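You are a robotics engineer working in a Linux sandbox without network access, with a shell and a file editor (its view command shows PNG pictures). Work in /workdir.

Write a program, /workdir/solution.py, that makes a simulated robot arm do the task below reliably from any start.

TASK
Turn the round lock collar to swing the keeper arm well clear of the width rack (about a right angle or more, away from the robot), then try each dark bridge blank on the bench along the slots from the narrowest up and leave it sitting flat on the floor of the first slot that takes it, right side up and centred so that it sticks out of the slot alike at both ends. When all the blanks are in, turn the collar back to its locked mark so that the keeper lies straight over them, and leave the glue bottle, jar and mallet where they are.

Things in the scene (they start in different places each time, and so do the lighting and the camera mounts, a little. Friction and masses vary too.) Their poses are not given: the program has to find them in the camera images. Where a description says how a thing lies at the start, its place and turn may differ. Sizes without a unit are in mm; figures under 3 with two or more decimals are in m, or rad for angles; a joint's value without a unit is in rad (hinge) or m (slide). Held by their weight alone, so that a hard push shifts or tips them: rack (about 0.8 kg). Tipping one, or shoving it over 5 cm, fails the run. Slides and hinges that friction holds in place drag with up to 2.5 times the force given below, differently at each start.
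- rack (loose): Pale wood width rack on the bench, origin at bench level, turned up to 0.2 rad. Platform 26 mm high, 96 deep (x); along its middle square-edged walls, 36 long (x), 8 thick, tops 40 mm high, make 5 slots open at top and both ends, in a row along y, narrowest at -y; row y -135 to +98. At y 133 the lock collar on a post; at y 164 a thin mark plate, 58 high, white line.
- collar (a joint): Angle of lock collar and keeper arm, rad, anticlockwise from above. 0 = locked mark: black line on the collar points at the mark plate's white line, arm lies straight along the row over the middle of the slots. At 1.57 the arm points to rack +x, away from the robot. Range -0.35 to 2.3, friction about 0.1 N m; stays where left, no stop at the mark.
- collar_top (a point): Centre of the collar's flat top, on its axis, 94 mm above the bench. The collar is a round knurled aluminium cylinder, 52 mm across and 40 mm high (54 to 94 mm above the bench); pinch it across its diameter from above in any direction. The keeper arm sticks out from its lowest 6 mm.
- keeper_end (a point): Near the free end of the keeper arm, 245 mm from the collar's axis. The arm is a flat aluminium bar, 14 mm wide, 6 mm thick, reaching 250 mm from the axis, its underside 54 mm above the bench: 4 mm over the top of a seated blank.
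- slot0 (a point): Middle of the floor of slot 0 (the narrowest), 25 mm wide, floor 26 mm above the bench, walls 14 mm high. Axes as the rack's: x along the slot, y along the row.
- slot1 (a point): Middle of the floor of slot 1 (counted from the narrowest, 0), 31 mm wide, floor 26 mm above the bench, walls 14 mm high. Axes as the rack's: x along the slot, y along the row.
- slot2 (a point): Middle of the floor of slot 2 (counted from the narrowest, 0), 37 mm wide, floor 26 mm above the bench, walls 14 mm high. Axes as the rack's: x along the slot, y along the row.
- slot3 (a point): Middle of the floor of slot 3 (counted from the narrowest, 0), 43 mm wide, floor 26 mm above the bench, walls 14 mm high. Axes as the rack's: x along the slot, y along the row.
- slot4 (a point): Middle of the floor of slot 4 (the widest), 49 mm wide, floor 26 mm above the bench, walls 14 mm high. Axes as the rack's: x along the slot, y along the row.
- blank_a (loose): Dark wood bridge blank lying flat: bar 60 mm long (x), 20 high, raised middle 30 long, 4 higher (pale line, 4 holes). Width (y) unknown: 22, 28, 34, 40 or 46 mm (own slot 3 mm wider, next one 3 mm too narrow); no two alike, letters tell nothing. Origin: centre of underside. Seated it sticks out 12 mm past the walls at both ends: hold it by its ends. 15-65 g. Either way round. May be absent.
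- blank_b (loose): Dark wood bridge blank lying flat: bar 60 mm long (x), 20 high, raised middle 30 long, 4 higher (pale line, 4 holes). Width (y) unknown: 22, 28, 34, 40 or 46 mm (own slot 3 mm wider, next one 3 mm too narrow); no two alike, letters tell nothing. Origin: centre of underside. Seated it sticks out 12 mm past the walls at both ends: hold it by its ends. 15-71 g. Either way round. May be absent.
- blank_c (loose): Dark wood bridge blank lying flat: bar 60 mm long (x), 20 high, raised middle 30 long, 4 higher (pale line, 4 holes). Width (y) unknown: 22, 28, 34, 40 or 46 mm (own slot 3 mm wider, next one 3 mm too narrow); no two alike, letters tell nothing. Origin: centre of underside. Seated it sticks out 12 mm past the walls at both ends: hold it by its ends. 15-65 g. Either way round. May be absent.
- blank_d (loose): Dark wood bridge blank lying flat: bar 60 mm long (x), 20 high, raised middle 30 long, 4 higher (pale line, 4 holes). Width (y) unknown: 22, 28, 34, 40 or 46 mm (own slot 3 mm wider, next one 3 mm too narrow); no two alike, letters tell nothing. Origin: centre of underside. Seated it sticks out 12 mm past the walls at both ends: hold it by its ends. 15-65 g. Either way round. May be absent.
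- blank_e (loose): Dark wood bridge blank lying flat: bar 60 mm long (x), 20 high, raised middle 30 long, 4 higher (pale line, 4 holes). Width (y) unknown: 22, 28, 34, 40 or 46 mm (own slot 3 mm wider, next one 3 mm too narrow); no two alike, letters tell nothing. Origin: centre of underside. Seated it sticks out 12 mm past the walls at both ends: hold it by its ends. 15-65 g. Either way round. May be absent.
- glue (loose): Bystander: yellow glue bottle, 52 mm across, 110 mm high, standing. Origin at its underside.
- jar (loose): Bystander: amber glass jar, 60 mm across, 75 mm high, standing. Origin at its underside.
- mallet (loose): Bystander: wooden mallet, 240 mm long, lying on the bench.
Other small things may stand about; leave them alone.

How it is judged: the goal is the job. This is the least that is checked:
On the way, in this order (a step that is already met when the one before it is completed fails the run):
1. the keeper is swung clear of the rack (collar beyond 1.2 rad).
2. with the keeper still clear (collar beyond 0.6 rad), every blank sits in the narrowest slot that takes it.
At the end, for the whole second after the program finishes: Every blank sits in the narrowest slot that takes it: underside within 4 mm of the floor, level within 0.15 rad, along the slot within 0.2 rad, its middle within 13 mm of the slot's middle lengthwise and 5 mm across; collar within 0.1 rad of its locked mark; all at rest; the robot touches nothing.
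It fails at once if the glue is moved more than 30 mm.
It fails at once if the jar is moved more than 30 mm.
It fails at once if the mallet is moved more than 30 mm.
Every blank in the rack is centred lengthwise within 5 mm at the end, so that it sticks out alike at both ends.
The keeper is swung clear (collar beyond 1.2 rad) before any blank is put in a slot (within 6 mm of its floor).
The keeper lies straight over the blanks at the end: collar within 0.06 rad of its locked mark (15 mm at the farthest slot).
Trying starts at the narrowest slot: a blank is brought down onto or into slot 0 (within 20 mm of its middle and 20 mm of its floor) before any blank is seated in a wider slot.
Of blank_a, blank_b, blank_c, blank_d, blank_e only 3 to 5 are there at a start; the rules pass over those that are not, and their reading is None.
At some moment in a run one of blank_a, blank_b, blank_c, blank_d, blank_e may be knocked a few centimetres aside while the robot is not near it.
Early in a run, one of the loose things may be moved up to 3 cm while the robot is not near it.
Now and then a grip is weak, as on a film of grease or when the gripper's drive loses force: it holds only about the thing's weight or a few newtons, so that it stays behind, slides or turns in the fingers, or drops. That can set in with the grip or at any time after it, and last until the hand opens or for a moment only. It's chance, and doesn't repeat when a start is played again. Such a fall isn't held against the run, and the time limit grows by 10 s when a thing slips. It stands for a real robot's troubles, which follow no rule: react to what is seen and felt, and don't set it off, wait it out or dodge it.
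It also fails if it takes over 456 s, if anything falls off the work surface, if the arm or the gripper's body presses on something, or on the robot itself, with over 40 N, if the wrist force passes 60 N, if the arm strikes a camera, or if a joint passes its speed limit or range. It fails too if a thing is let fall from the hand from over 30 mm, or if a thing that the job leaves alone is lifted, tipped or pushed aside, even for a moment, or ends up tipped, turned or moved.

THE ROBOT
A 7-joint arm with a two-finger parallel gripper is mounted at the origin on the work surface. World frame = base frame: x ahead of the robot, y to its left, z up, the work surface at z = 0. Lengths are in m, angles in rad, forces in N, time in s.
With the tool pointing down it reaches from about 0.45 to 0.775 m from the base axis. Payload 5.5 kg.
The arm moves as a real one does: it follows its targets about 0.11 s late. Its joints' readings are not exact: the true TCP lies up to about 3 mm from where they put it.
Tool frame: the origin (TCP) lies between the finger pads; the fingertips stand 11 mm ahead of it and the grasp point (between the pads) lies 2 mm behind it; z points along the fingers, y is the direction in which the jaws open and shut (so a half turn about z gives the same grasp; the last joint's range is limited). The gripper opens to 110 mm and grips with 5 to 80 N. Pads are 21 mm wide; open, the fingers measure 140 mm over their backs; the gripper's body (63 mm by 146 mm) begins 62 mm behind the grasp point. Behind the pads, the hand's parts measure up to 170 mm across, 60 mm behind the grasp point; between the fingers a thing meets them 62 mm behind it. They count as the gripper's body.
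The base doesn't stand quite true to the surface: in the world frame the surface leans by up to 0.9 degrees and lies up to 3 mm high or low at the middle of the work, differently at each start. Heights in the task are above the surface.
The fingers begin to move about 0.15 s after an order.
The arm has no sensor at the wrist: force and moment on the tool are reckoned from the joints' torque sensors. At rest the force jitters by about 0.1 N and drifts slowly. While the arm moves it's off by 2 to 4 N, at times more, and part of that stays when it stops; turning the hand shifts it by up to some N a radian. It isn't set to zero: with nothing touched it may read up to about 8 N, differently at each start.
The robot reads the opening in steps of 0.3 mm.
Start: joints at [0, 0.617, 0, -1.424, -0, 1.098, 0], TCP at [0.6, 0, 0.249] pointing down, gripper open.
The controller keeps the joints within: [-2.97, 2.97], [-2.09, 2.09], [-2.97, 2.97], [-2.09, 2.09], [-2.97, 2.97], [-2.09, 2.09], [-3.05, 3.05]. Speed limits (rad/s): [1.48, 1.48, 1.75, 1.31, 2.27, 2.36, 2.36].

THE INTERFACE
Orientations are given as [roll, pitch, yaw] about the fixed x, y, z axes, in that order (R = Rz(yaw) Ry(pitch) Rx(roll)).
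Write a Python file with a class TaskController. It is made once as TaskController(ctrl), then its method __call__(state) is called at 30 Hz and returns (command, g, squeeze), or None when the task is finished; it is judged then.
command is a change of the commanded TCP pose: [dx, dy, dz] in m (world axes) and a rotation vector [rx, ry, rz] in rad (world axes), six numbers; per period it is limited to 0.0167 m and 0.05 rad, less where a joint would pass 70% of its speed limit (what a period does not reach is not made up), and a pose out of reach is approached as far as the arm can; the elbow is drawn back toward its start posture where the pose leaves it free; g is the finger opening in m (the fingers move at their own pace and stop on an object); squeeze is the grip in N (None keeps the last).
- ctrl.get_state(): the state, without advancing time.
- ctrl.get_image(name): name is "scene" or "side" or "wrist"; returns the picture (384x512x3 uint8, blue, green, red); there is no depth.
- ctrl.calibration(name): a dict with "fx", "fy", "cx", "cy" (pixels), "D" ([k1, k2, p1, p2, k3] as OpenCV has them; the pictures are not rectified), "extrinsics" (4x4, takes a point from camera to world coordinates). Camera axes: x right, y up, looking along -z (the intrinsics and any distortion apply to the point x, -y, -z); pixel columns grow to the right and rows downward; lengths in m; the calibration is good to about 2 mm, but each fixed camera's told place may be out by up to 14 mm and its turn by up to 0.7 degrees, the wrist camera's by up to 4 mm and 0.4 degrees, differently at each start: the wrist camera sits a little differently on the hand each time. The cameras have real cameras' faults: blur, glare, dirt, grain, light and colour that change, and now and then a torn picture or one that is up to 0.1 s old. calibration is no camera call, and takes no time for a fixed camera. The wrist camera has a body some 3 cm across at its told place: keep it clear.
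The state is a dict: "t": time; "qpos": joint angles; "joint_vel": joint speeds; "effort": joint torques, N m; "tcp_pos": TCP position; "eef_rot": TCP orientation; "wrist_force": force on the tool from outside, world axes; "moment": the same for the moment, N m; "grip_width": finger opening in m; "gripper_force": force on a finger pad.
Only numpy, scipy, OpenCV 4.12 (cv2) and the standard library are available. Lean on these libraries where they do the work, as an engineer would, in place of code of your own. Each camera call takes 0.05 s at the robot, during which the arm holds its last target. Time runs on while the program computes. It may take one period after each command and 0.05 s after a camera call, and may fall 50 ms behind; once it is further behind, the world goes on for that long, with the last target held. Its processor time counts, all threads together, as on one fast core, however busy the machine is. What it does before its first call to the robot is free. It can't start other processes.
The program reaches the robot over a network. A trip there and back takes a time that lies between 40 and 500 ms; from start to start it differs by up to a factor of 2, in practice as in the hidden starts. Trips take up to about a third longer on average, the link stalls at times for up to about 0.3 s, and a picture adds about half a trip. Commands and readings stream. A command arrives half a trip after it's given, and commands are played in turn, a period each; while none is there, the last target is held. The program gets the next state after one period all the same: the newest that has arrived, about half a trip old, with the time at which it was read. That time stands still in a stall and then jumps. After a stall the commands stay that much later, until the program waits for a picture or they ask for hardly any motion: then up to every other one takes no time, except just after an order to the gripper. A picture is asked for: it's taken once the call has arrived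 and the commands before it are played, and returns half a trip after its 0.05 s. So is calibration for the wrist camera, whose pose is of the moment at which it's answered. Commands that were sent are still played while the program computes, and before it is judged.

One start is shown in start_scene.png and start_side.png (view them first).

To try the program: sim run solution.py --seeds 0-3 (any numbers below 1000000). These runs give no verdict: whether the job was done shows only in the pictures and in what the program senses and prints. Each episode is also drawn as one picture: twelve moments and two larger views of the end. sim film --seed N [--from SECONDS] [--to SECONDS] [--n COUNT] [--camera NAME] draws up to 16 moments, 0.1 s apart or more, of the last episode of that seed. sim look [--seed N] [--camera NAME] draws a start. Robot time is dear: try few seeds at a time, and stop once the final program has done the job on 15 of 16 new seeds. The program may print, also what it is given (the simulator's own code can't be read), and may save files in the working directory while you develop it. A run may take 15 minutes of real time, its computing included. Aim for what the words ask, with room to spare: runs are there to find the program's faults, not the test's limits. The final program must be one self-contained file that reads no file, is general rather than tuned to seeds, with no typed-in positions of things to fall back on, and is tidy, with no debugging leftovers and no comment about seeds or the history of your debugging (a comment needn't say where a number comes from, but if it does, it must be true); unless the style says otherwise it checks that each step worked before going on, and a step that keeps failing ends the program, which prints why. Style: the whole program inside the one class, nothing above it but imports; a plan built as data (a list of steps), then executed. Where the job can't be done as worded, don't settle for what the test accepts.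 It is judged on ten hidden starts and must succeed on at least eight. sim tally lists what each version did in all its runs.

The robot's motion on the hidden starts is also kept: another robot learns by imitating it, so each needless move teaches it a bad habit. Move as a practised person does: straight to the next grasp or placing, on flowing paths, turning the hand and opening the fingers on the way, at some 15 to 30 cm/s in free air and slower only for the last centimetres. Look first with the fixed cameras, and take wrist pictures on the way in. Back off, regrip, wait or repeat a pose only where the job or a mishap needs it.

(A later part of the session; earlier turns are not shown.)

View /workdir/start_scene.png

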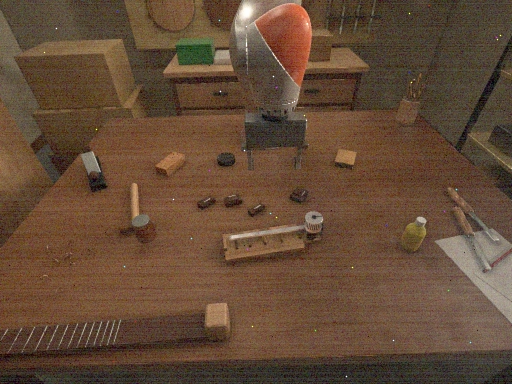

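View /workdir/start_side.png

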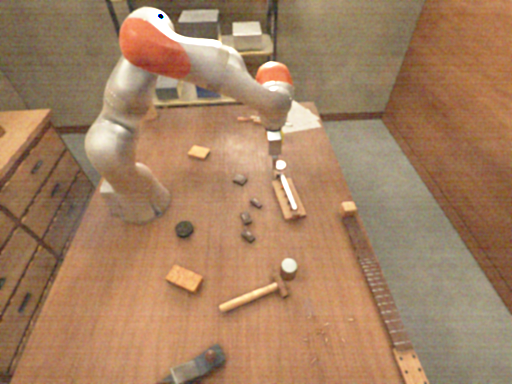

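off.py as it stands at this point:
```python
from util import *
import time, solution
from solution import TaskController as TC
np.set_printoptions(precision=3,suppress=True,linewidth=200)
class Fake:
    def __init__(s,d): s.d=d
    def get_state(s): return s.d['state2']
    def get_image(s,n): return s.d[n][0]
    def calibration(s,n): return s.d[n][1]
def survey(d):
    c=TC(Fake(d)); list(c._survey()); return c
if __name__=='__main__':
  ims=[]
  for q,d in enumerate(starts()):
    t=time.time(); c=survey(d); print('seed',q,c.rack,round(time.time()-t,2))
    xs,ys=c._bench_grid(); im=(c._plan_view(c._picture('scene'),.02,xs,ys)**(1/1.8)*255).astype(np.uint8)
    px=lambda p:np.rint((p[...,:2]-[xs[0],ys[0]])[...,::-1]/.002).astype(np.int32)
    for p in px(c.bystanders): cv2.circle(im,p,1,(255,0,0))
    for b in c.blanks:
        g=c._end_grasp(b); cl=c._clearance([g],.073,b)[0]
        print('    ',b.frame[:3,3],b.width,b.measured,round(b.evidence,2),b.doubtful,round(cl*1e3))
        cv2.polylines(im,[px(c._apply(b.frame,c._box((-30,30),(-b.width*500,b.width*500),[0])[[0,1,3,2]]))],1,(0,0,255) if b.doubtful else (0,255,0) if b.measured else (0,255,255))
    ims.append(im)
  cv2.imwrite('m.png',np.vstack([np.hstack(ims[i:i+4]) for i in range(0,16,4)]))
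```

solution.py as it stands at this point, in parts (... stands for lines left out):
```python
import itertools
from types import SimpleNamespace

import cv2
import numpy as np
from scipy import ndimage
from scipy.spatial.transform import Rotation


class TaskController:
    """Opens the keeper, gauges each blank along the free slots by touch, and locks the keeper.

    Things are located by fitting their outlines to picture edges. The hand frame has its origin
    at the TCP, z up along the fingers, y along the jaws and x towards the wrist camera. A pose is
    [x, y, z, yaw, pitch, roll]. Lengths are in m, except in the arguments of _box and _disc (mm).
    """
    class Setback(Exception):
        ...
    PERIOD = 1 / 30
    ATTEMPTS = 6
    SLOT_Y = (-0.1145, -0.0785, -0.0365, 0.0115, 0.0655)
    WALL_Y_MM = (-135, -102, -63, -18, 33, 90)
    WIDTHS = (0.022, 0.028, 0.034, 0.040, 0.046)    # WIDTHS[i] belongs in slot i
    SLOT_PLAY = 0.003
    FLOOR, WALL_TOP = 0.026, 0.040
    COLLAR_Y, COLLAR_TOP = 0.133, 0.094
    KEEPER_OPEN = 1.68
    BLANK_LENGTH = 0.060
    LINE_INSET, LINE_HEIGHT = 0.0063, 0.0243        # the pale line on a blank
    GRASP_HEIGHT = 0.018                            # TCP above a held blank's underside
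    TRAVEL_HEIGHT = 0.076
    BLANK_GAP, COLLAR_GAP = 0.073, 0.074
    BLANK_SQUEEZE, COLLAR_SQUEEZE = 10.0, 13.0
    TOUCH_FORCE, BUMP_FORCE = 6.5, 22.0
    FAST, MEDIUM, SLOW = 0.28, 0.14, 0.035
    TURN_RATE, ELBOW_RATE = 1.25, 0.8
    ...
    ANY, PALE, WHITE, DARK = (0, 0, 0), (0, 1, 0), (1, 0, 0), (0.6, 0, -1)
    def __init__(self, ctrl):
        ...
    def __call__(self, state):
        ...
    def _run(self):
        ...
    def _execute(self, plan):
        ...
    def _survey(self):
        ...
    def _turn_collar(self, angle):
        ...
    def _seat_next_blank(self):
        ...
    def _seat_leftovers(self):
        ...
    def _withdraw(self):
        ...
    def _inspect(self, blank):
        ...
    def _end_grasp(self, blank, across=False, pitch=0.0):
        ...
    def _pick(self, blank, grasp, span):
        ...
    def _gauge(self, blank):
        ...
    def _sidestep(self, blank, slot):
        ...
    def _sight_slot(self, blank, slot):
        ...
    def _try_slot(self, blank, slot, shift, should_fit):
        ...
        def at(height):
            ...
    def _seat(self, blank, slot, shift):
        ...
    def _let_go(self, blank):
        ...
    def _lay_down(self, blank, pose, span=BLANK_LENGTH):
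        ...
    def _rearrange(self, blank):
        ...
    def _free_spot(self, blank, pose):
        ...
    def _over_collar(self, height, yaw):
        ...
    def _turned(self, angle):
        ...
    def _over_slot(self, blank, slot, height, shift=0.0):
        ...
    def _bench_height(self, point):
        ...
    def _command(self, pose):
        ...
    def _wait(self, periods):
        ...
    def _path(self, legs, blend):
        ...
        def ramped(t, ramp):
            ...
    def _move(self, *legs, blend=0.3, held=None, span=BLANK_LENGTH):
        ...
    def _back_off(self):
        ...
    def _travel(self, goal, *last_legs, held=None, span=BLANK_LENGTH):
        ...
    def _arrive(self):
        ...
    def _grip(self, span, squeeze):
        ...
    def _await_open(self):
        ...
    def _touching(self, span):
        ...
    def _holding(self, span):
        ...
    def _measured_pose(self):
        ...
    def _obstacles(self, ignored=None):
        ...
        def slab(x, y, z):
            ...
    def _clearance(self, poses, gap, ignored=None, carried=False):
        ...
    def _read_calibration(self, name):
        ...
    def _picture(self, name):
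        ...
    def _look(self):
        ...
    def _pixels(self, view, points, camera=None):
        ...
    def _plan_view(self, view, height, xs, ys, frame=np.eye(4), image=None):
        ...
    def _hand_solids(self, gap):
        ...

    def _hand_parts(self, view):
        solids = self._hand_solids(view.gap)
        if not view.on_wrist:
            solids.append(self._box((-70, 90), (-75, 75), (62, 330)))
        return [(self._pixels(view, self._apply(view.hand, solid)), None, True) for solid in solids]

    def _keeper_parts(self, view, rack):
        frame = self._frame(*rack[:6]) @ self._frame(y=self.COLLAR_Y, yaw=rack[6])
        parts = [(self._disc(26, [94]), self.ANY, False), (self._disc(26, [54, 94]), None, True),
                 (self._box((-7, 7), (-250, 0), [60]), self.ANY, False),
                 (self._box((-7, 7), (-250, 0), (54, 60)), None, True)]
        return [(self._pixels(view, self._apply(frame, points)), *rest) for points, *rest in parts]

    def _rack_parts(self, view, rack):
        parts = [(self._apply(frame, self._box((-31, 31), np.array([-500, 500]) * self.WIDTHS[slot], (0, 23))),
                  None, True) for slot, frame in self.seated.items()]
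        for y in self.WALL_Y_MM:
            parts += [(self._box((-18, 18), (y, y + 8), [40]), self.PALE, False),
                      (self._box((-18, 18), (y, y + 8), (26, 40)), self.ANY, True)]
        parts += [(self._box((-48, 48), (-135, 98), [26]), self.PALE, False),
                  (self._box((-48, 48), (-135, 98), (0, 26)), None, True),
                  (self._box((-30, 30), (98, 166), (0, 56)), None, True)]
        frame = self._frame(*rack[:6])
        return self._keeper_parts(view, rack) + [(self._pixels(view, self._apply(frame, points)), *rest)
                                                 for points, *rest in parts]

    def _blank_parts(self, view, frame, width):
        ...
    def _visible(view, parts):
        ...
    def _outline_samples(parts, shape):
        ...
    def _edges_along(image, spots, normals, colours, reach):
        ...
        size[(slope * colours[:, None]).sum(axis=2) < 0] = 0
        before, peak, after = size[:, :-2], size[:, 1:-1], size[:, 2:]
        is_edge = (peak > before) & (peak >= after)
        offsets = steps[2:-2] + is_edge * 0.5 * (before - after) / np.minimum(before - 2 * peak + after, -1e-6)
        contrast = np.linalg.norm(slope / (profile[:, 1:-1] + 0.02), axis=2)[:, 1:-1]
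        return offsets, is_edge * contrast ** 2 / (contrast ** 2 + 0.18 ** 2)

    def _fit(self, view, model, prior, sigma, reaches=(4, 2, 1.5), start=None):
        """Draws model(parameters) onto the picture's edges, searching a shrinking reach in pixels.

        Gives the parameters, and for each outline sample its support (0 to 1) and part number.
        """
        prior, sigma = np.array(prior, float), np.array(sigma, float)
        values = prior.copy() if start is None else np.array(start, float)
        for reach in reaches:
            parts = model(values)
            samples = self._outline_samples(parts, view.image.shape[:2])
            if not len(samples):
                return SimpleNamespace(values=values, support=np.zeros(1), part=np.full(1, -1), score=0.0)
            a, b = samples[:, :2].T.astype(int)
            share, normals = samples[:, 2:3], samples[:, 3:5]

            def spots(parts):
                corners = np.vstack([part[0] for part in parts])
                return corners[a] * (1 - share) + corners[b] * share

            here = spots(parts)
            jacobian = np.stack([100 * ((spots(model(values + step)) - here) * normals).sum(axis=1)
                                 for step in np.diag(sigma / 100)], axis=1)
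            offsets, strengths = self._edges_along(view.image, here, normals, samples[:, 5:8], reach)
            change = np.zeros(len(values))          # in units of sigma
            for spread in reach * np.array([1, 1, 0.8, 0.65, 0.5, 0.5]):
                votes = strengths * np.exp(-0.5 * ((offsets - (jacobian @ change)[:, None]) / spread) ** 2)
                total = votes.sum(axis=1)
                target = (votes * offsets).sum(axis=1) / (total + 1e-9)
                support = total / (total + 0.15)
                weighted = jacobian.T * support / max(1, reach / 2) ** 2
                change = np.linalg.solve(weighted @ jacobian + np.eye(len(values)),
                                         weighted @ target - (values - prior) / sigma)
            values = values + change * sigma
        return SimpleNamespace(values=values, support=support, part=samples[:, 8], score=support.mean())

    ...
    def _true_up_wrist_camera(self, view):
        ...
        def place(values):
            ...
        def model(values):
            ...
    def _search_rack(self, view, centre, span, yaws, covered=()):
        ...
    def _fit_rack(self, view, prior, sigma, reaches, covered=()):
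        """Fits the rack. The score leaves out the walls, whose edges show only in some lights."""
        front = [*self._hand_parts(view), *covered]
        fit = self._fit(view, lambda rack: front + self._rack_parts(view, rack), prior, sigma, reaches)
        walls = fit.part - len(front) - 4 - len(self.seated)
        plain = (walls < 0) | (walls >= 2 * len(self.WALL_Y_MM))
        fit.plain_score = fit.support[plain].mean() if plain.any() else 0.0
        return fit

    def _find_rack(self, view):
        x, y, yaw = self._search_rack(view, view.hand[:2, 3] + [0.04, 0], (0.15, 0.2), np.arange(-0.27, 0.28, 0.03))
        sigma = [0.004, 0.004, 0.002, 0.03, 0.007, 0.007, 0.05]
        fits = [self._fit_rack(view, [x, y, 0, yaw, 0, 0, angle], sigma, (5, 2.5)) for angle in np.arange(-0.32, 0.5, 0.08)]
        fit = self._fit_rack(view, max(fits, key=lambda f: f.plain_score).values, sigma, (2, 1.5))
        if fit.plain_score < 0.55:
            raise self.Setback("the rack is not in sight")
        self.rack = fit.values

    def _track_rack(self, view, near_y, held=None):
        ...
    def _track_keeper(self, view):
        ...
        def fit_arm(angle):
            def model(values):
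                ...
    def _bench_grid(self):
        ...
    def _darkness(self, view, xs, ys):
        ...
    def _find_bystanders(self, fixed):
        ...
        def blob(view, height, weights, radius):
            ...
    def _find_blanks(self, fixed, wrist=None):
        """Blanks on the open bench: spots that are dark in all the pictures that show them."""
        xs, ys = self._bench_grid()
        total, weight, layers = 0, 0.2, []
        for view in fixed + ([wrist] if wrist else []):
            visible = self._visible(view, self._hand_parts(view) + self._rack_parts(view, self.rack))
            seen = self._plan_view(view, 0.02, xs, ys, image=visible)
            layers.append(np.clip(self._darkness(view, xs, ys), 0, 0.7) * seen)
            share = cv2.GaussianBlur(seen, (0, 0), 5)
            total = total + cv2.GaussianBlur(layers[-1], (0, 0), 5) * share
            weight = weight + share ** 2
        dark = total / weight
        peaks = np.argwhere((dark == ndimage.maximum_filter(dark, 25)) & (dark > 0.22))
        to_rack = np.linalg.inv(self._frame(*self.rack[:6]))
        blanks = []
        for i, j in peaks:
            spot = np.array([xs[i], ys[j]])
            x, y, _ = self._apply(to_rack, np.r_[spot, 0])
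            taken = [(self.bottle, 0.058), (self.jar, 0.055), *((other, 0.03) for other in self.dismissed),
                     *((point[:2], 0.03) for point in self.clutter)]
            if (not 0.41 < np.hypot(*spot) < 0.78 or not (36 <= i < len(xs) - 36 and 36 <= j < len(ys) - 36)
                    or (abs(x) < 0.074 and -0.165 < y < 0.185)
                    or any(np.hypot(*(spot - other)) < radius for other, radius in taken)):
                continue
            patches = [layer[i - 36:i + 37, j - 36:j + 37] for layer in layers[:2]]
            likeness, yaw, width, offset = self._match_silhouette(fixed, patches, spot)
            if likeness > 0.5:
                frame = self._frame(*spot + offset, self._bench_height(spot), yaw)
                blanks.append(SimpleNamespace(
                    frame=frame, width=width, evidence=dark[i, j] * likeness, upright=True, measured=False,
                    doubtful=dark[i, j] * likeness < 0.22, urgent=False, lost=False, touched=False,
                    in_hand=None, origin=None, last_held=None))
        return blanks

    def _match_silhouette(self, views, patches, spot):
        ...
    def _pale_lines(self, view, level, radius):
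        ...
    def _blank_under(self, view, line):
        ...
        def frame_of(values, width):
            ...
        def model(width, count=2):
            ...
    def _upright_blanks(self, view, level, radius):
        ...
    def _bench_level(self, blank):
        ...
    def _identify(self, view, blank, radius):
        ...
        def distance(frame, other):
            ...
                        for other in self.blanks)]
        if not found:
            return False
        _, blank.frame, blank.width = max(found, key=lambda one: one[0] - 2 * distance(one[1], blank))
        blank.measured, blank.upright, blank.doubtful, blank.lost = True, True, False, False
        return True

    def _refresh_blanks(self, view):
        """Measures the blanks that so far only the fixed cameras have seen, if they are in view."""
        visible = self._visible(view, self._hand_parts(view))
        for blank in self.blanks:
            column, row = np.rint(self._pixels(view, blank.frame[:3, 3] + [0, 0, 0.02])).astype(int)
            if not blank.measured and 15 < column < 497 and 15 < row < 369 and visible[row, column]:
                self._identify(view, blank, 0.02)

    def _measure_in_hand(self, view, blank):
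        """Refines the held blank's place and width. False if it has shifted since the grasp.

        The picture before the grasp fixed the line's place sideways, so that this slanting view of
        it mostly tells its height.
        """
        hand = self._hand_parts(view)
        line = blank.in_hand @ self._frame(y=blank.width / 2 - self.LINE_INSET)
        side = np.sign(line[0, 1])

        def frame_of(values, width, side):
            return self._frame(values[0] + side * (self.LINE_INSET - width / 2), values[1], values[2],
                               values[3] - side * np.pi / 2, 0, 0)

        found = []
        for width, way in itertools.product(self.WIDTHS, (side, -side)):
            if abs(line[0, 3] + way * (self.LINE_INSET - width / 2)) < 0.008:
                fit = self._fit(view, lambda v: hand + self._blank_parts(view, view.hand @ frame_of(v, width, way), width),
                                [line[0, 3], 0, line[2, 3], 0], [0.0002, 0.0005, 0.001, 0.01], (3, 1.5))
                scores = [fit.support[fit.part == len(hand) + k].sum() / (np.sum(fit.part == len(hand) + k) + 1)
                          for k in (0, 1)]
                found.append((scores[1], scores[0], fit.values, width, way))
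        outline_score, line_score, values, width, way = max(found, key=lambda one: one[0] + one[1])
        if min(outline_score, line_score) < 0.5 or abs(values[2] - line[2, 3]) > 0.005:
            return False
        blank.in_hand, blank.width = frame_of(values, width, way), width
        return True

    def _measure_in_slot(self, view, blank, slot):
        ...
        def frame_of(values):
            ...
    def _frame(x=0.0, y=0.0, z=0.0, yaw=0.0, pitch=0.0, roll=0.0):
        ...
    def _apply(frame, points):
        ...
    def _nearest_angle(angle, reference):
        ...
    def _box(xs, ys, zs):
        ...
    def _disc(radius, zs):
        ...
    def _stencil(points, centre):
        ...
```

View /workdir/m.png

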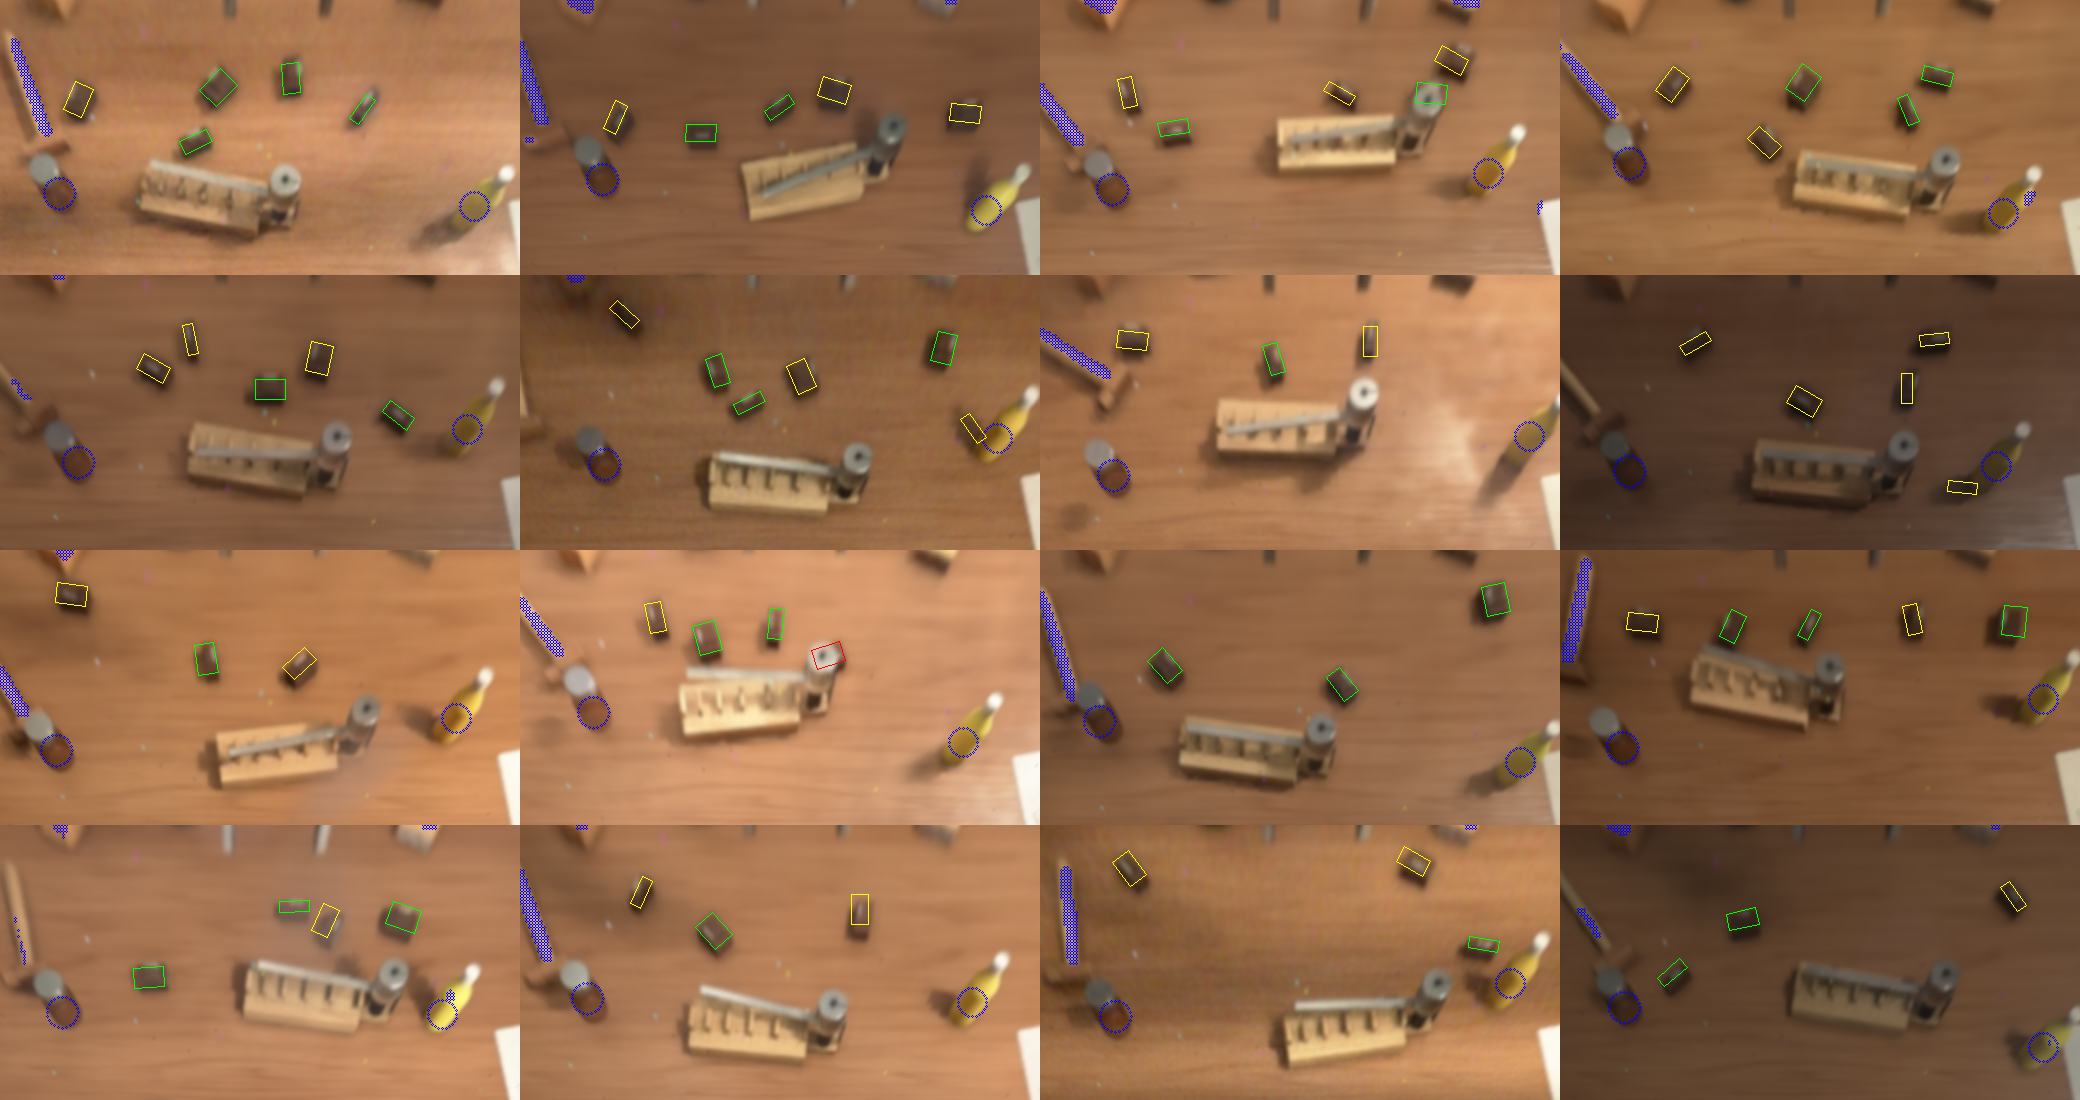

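```bash
cd /workdir; cat > ed.py <<'E'
def sub(*pairs):
    t=open('/workdir/solution.py').read()
    for a,b in zip(pairs[::2],pairs[1::2]):
        assert t.count(a)==1,(t.count(a),a)
        t=t.replace(a,b)
    open('/workdir/solution.py','w').write(t)
def between(a,b,new):
    t=open('/workdir/solution.py').read(); assert t.count(a)==1,a
    i=t.index(a); j=t.index(b,i+1); open('/workdir/solution.py','w').write(t[:i]+new+t[j:])
E
python3 - <<'E'
from ed import *
sub('def _keeper_parts(self, view, rack):','def _keeper_parts(self, view, rack, swell=(0, 0)):',
'''parts = [(self._disc(26, [94]), self.ANY, False), (self._disc(26, [54, 94]), None, True),
                 (self._box((-7, 7), (-250, 0), [60]), self.ANY, False),''',
'''radius, half = 26 + swell[0], 7 + swell[1]
        parts = [(self._disc(radius, [94]), self.ANY, False), (self._disc(26, [54, 94]), None, True),
                 (self._box((-half, half), (-243 - half, 0), [60]), self.ANY, False),''',
'''    def _rack_parts(self, view, rack):
''','''    def _rack_parts(self, view, rack, swell=(0, 0, 0)):
        """swell: mm by which glare makes the collar, the keeper and the wood look larger."""
        grow = np.array([-swell[2], swell[2]])
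''',
'(self._box((-18, 18), (y, y + 8), [40]), self.PALE','(self._box(grow + (-18, 18), grow + (y, y + 8), [40]), self.PALE',
'(self._box((-48, 48), (-135, 98), [26]), self.PALE','(self._box(grow + (-48, 48), grow + (-135, 98), [26]), self.PALE',
'''        return self._keeper_parts(view, rack) + [(self._pixels(view, self._apply(frame, points)), *rest)
                                                 for points, *rest in parts]''',
'''        parts = [(self._pixels(view, self._apply(frame, points)), *rest) for points, *rest in parts]
        return self._keeper_parts(view, rack, swell) + parts''',
'''        fit = self._fit(view, lambda rack: front + self._rack_parts(view, rack), prior, sigma, reaches)
''','''        fit = self._fit(view, lambda values: front + self._rack_parts(view, values[:7], values[7:]),
                        [*prior, 0, 0, 0], [*sigma, 0.7, 0.7, 0.4], reaches)
        fit.values = fit.values[:7]
''',
'''        fit = self._fit_rack(view, max(fits, key=lambda f: f.plain_score).values, sigma, (2, 1.5))
''','''        best = max(fits, key=lambda fit: fit.plain_score)
        fit = self._fit_rack(view, best.values * [1, 1, 0, 1, 0, 0, 1], sigma, (3, 2, 1.5))
''',
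'sigma = [0.004, 0.004, 0.002, 0.03, 0.007, 0.007, 0.05]','sigma = [0.004, 0.004, 0.002, 0.03, 0.005, 0.005, 0.05]',
'doubtful=dark[i, j] * likeness < 0.22, urgent','doubtful=dark[i, j] * likeness < 0.2 or np.hypot(*(spot - self.bottle)) < 0.11,\n                    urgent',
', sigma, reaches=(4, 2, 1.5), start=None):',', sigma, reaches=(4, 2, 1.5)):',
'values = prior.copy() if start is None else np.array(start, float)','values = prior.copy()',
)
between('    def _refresh_blanks','    def _measure_in_hand','''    def _refresh_blanks(self, view):
        """Measures blanks that only the fixed cameras have seen, and weeds out mere shadows."""
        bottle = self._pixels(view, self._disc(26, [0, 100]) + [*self.bottle, 0])
        visible = self._visible(view, [*self._hand_parts(view), *self._rack_parts(view, self.rack), (bottle, None, True)])
        axis = np.linspace(-0.02, 0.02, 9)
        for blank in [blank for blank in self.blanks if not blank.measured]:
            in_view = self._plan_view(view, self.LINE_HEIGHT, axis, axis, blank.frame, visible).mean()
            if in_view > 0.4 and not self._identify(view, blank, 0.02) and blank.doubtful and in_view > 0.9:
                blank.misses += 1
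                if blank.misses == 2:
                    self.blanks.remove(blank)
                    self.dismissed.append(blank.frame[:2, 3])

''')
sub('in_hand=None, origin=None, last_held=None','misses=0, in_hand=None, origin=None, last_held=None')
E
cat > devtail.py <<'E'

import pickle, time, copy
np.set_printoptions(precision=4,suppress=True,linewidth=200)
class TaskController(Base):
    def __init__(s,c):
        s.rec=[]; s.log=[]; s.raw=None
        class P:
            get_state=staticmethod(c.get_state); calibration=staticmethod(c.calibration)
            @staticmethod
            def get_image(n): s.raw=c.get_image(n); return s.raw
        super().__init__(P)
    def __call__(s,st):
        try: o=super().__call__(st)
        except Exception:
            import traceback; print(traceback.format_exc()); o=None
        s.log.append((st,s.pose.copy(),s.gap))
        if o is None:
            tag='%.3f_%.3f'%(tuple(s.rec[0]['state']['wrist_force'][:2])); f=f'data/run_{time.time():.2f}.pk'; print('saved',f)
            pickle.dump((s.rec,s.log,s.cameras),open(f,'wb'))
        return o
    def p(s,*a): print('%5.1f'%s.state['t'],*a)
    def _picture(s,n):
        v=super()._picture(n); s.rec.append(dict(name=n,raw=s.raw,state=s.state,calls=[])); return v
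    def snap(s,what,*a):
        s.rec[-1]['calls'].append((what,copy.deepcopy((a,s.rack,s.seated,s.blanks,s.bottle,s.jar,s.bystanders))))
    def _track_rack(s,v,*a):
        s.snap('rack',*a); r=s.rack.copy(); super()._track_rack(v,*a); s.p('  rack d',((s.rack-r)*1e3).round(1),'abs',(s.rack[[2,4,5]]*1e3).round(1),round(s.ps,2))
    def _fit_rack(s,*a):
        f=super()._fit_rack(*a); s.ps=f.plain_score; return f
    def _track_keeper(s,v):
        s.snap('keeper'); r=s.rack.copy(); super()._track_keeper(v); s.p('  keeper',s.rack[6].round(3),((s.rack-r)[:2]*1e3).round(1))
    def _identify(s,v,b,r):
        s.snap('identify',b,r); w=b.width; o=super()._identify(v,b,r)
        if r>.03: s.p('identify',o,b.frame[:3,3],w,'->',b.width)
        return o
    def _measure_in_hand(s,v,b):
        s.snap('hand',b); a=b.in_hand[:3,3].copy(); o=super()._measure_in_hand(v,b); s.p('  in hand',o,b.width,(a*1e3).round(1),(b.in_hand[:3,3]*1e3).round(1)); return o
    def _measure_in_slot(s,v,b,k):
        s.snap('slot',b,k); o=super()._measure_in_slot(v,b,k); s.p('  in slot',k,None if o is None else ((o[:2,3]-[0,s.SLOT_Y[k]])*1e3).round(1),'fz',round(s.state['wrist_force'][2]-s.f0,1)); return o
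    def _arrive(s):
        o=yield from super()._arrive(); s.pk.append(round(o,1)); return o
    pk=[]
    def _try_slot(s,b,k,sh,fit):
        s.pk=[]; s.f0=s.rest_force[2]; o=yield from super()._try_slot(b,k,sh,fit); s.p('  try',k,round(sh,4),fit,o,[float(x) for x in s.pk]); return o
E
cat > mk.sh <<'E'
sed 's/^class TaskController:/class Base:/' solution.py > dev.py; cat devtail.py >> dev.py
E
sh mk.sh; OMP_NUM_THREADS=1 python3 off.py | grep seed; sim run dev.py --seeds 0-1
```

```text
seed 0 [ 0.679 -0.095  0.002 -0.198 -0.     0.006 -0.054] 0.85
seed 1 [ 0.639  0.06  -0.001  0.178  0.009 -0.003  0.187] 0.86
seed 2 [ 0.566  0.087  0.001  0.032 -0.005  0.001  0.102] 0.84
seed 3 [ 0.65   0.084  0.002 -0.167 -0.001  0.005  0.026] 0.84
seed 4 [ 0.653 -0.     0.003 -0.17   0.001 -0.004  0.148] 0.89
seed 5 [ 0.698 -0.003  0.    -0.089  0.007  0.001 -0.059] 0.95
seed 6 [ 0.589 -0.027  0.003 -0.053 -0.005  0.001  0.175] 0.7
seed 7 [ 0.676  0.004  0.003 -0.109 -0.005 -0.001  0.03 ] 0.87
seed 8 [ 0.686  0.049 -0.001  0.108  0.009 -0.002  0.077] 0.78
seed 9 [ 0.593 -0.062 -0.     0.112 -0.    -0.002 -0.147] 0.78
seed 10 [ 0.683 -0.102 -0.001 -0.145  0.005  0.     0.006] 0.74
seed 11 [ 0.567 -0.116 -0.    -0.19  -0.005 -0.003 -0.108] 0.92
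seed 12 [ 0.626  0.102  0.001 -0.131 -0.002 -0.002 -0.057] 0.84
seed 13 [ 0.692 -0.045 -0.    -0.096  0.006 -0.004 -0.144] 0.75
seed 14 [ 0.686  0.105  0.001  0.14   0.    -0.004 -0.12 ] 0.82
seed 15 [ 0.628  0.081  0.    -0.184  0.003  0.002 -0.015] 0.76
seed 0: ran (38.14 s, 0.97 s of it while the program computed)
  peaks (forces smoothed over 0.04 s; joint_speed as a share of its limit): {'wrist_N': 12.05, 'joint_speed': 0.52}
  printed:
      4.0   rack d [ 0.2  0.2  0.7 -1.  -1.6  5.   0.6] abs [ 2.3 -1.9 10.4] 0.75
      4.0   keeper -0.053 [0.2 0.1]
      7.5   keeper 1.667 [-1.1  1.3]
     10.3 identify True [0.4932 0.2056 0.0045] 0.022 -> 0.022
     14.0   in hand False 0.022 [  0.  -0. -18.] [  0.  -0. -18.]
     14.6   in hand False 0.022 [  0.  -0. -18.] [  0.  -0. -18.]
    17.5 s, seat blank 1: the blank has shifted in the fingers
     18.6 identify True [0.4927 0.2057 0.0045] 0.022 -> 0.022
     22.4   in hand False 0.022 [  0.   0. -18.] [  0.   0. -18.]
     23.0   in hand False 0.022 [  0.   0. -18.] [  0.   0. -18.]
    26.1 s, seat blank 1: the blank has shifted in the fingers
     27.4 identify True [0.4922 0.2057 0.0045] 0.022 -> 0.022
     31.3   in hand False 0.022 [  0.   0. -18.] [  0.   0. -18.]
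     31.8   in hand False 0.022 [  0.   0. -18.] [  0.   0. -18.]
    34.9 s, seat blank 1: the blank has shifted in the fingers
     36.1 identify False [0.4922 0.2057 0.0055] 0.022 -> 0.022
     36.7 identify False [0.4922 0.2057 0.0055] 0.022 -> 0.022
    Traceback (most recent call last):
      File "/workdir/dev.py", line 1056, in __call__
        try: o=super().__call__(st)
               ~~~~~~~~~~~~~~~~^^^^
      File "/workdir/dev.py", line 61, in __call__
        return next(self.program, None)
      File "/workdir/dev.py", line 73, in _run
        if (yield from self._execute(plan)):
            ^^^^^^^^^^^^^^^^^^^^^^^^^^^^^^
      File "/workdir/dev.py", line 80, in _execute
        yield from step(*args)
      File "/workdir/dev.py", line 143, in _seat_next_blank
        if not (yield from self._inspect(blank)):
                ^^^^^^^^^^^^^^^^^^^^^^^^^^^^^^^
      File "/workdir/dev.py", line 187, in _inspect
        self.blanks.remove(blank)
        ~~~~~~~~~~~~~~~~~~^^^^^^^
    ValueError: The truth value of an array with more than one element is ambiguous. Use a.any() or a.all()
    
    saved data/run_1799221764.70.pk
seed 1: ran (56.43 s, 1.1 s of it while the program computed)
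  peaks (forces smoothed over 0.04 s; joint_speed as a share of its limit): {'wrist_N': 14.33, 'joint_speed': 0.54}
  printed:
      4.6   rack d [-0.1  1.4  0.6 -0.5 -1.5  9.4 -4.6] abs [-0.1  7.9  6.2] 0.78
      4.6   keeper 0.183 [ 0.1 -0.3]
      8.1   keeper 1.676 [-0.3  0.2]
     10.8 identify True [ 0.4927 -0.0029  0.0009] 0.022 -> 0.022
    13.0 s, seat blank 1: the grip has gone weak
     15.1 identify True [ 0.493  -0.0038  0.0009] 0.022 -> 0.022
     19.3   in hand False 0.022 [  0.   0. -18.] [  0.   0. -18.]
     20.0   in hand False 0.022 [  0.   0. -18.] [  0.   0. -18.]
    22.3 s, seat blank 1: the blank has shifted in the fingers
     23.6 identify False [ 0.493  -0.0038  0.0019] 0.022 -> 0.022
     24.3 identify True [ 0.4929 -0.0035  0.0009] 0.022 -> 0.022
     27.8   in hand False 0.022 [  0.   0. -18.] [  0.   0. -18.]
     28.5   in hand False 0.022 [  0.   0. -18.] [  0.   0. -18.]
    30.9 s, seat blank 1: the blank has shifted in the fingers
     32.1 identify True [ 0.4926 -0.0033  0.0009] 0.022 -> 0.022
     35.4   in hand False 0.022 [  0.   0. -18.] [  0.   0. -18.]
     36.2   in hand False 0.022 [  0.   0. -18.] [  0.   0. -18.]
    38.5 s, seat blank 1: the blank has shifted in the fingers
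     39.9 identify True [ 0.4921 -0.0031  0.0009] 0.022 -> 0.022
     43.3   in hand False 0.022 [  0.   0. -18.] [  0.   0. -18.]
     44.0   in hand False 0.022 [  0.   0. -18.] [  0.   0. -18.]
    46.4 s, seat blank 1: the blank has shifted in the fingers
     47.6 identify False [ 0.4921 -0.0031  0.0019] 0.022 -> 0.022
     48.3 identify True [ 0.4926 -0.0024  0.0009] 0.022 -> 0.022
     51.7   in hand False 0.022 [  0.   0. -18.] [  0.   0. -18.]
     52.4   in hand False 0.022 [  0.   0. -18.] [  0.   0. -18.]
    54.8 s, seat blank 1: the blank has shifted in the fingers
    giving up: 'seat blank 1' failed 6 times
    saved data/run_1799221778.93.pk
seed 0 drawn, picture: /workdir/pics/film_19_0.png
seed 1 drawn, picture: /workdir/pics/film_19_1.png
2 run
```

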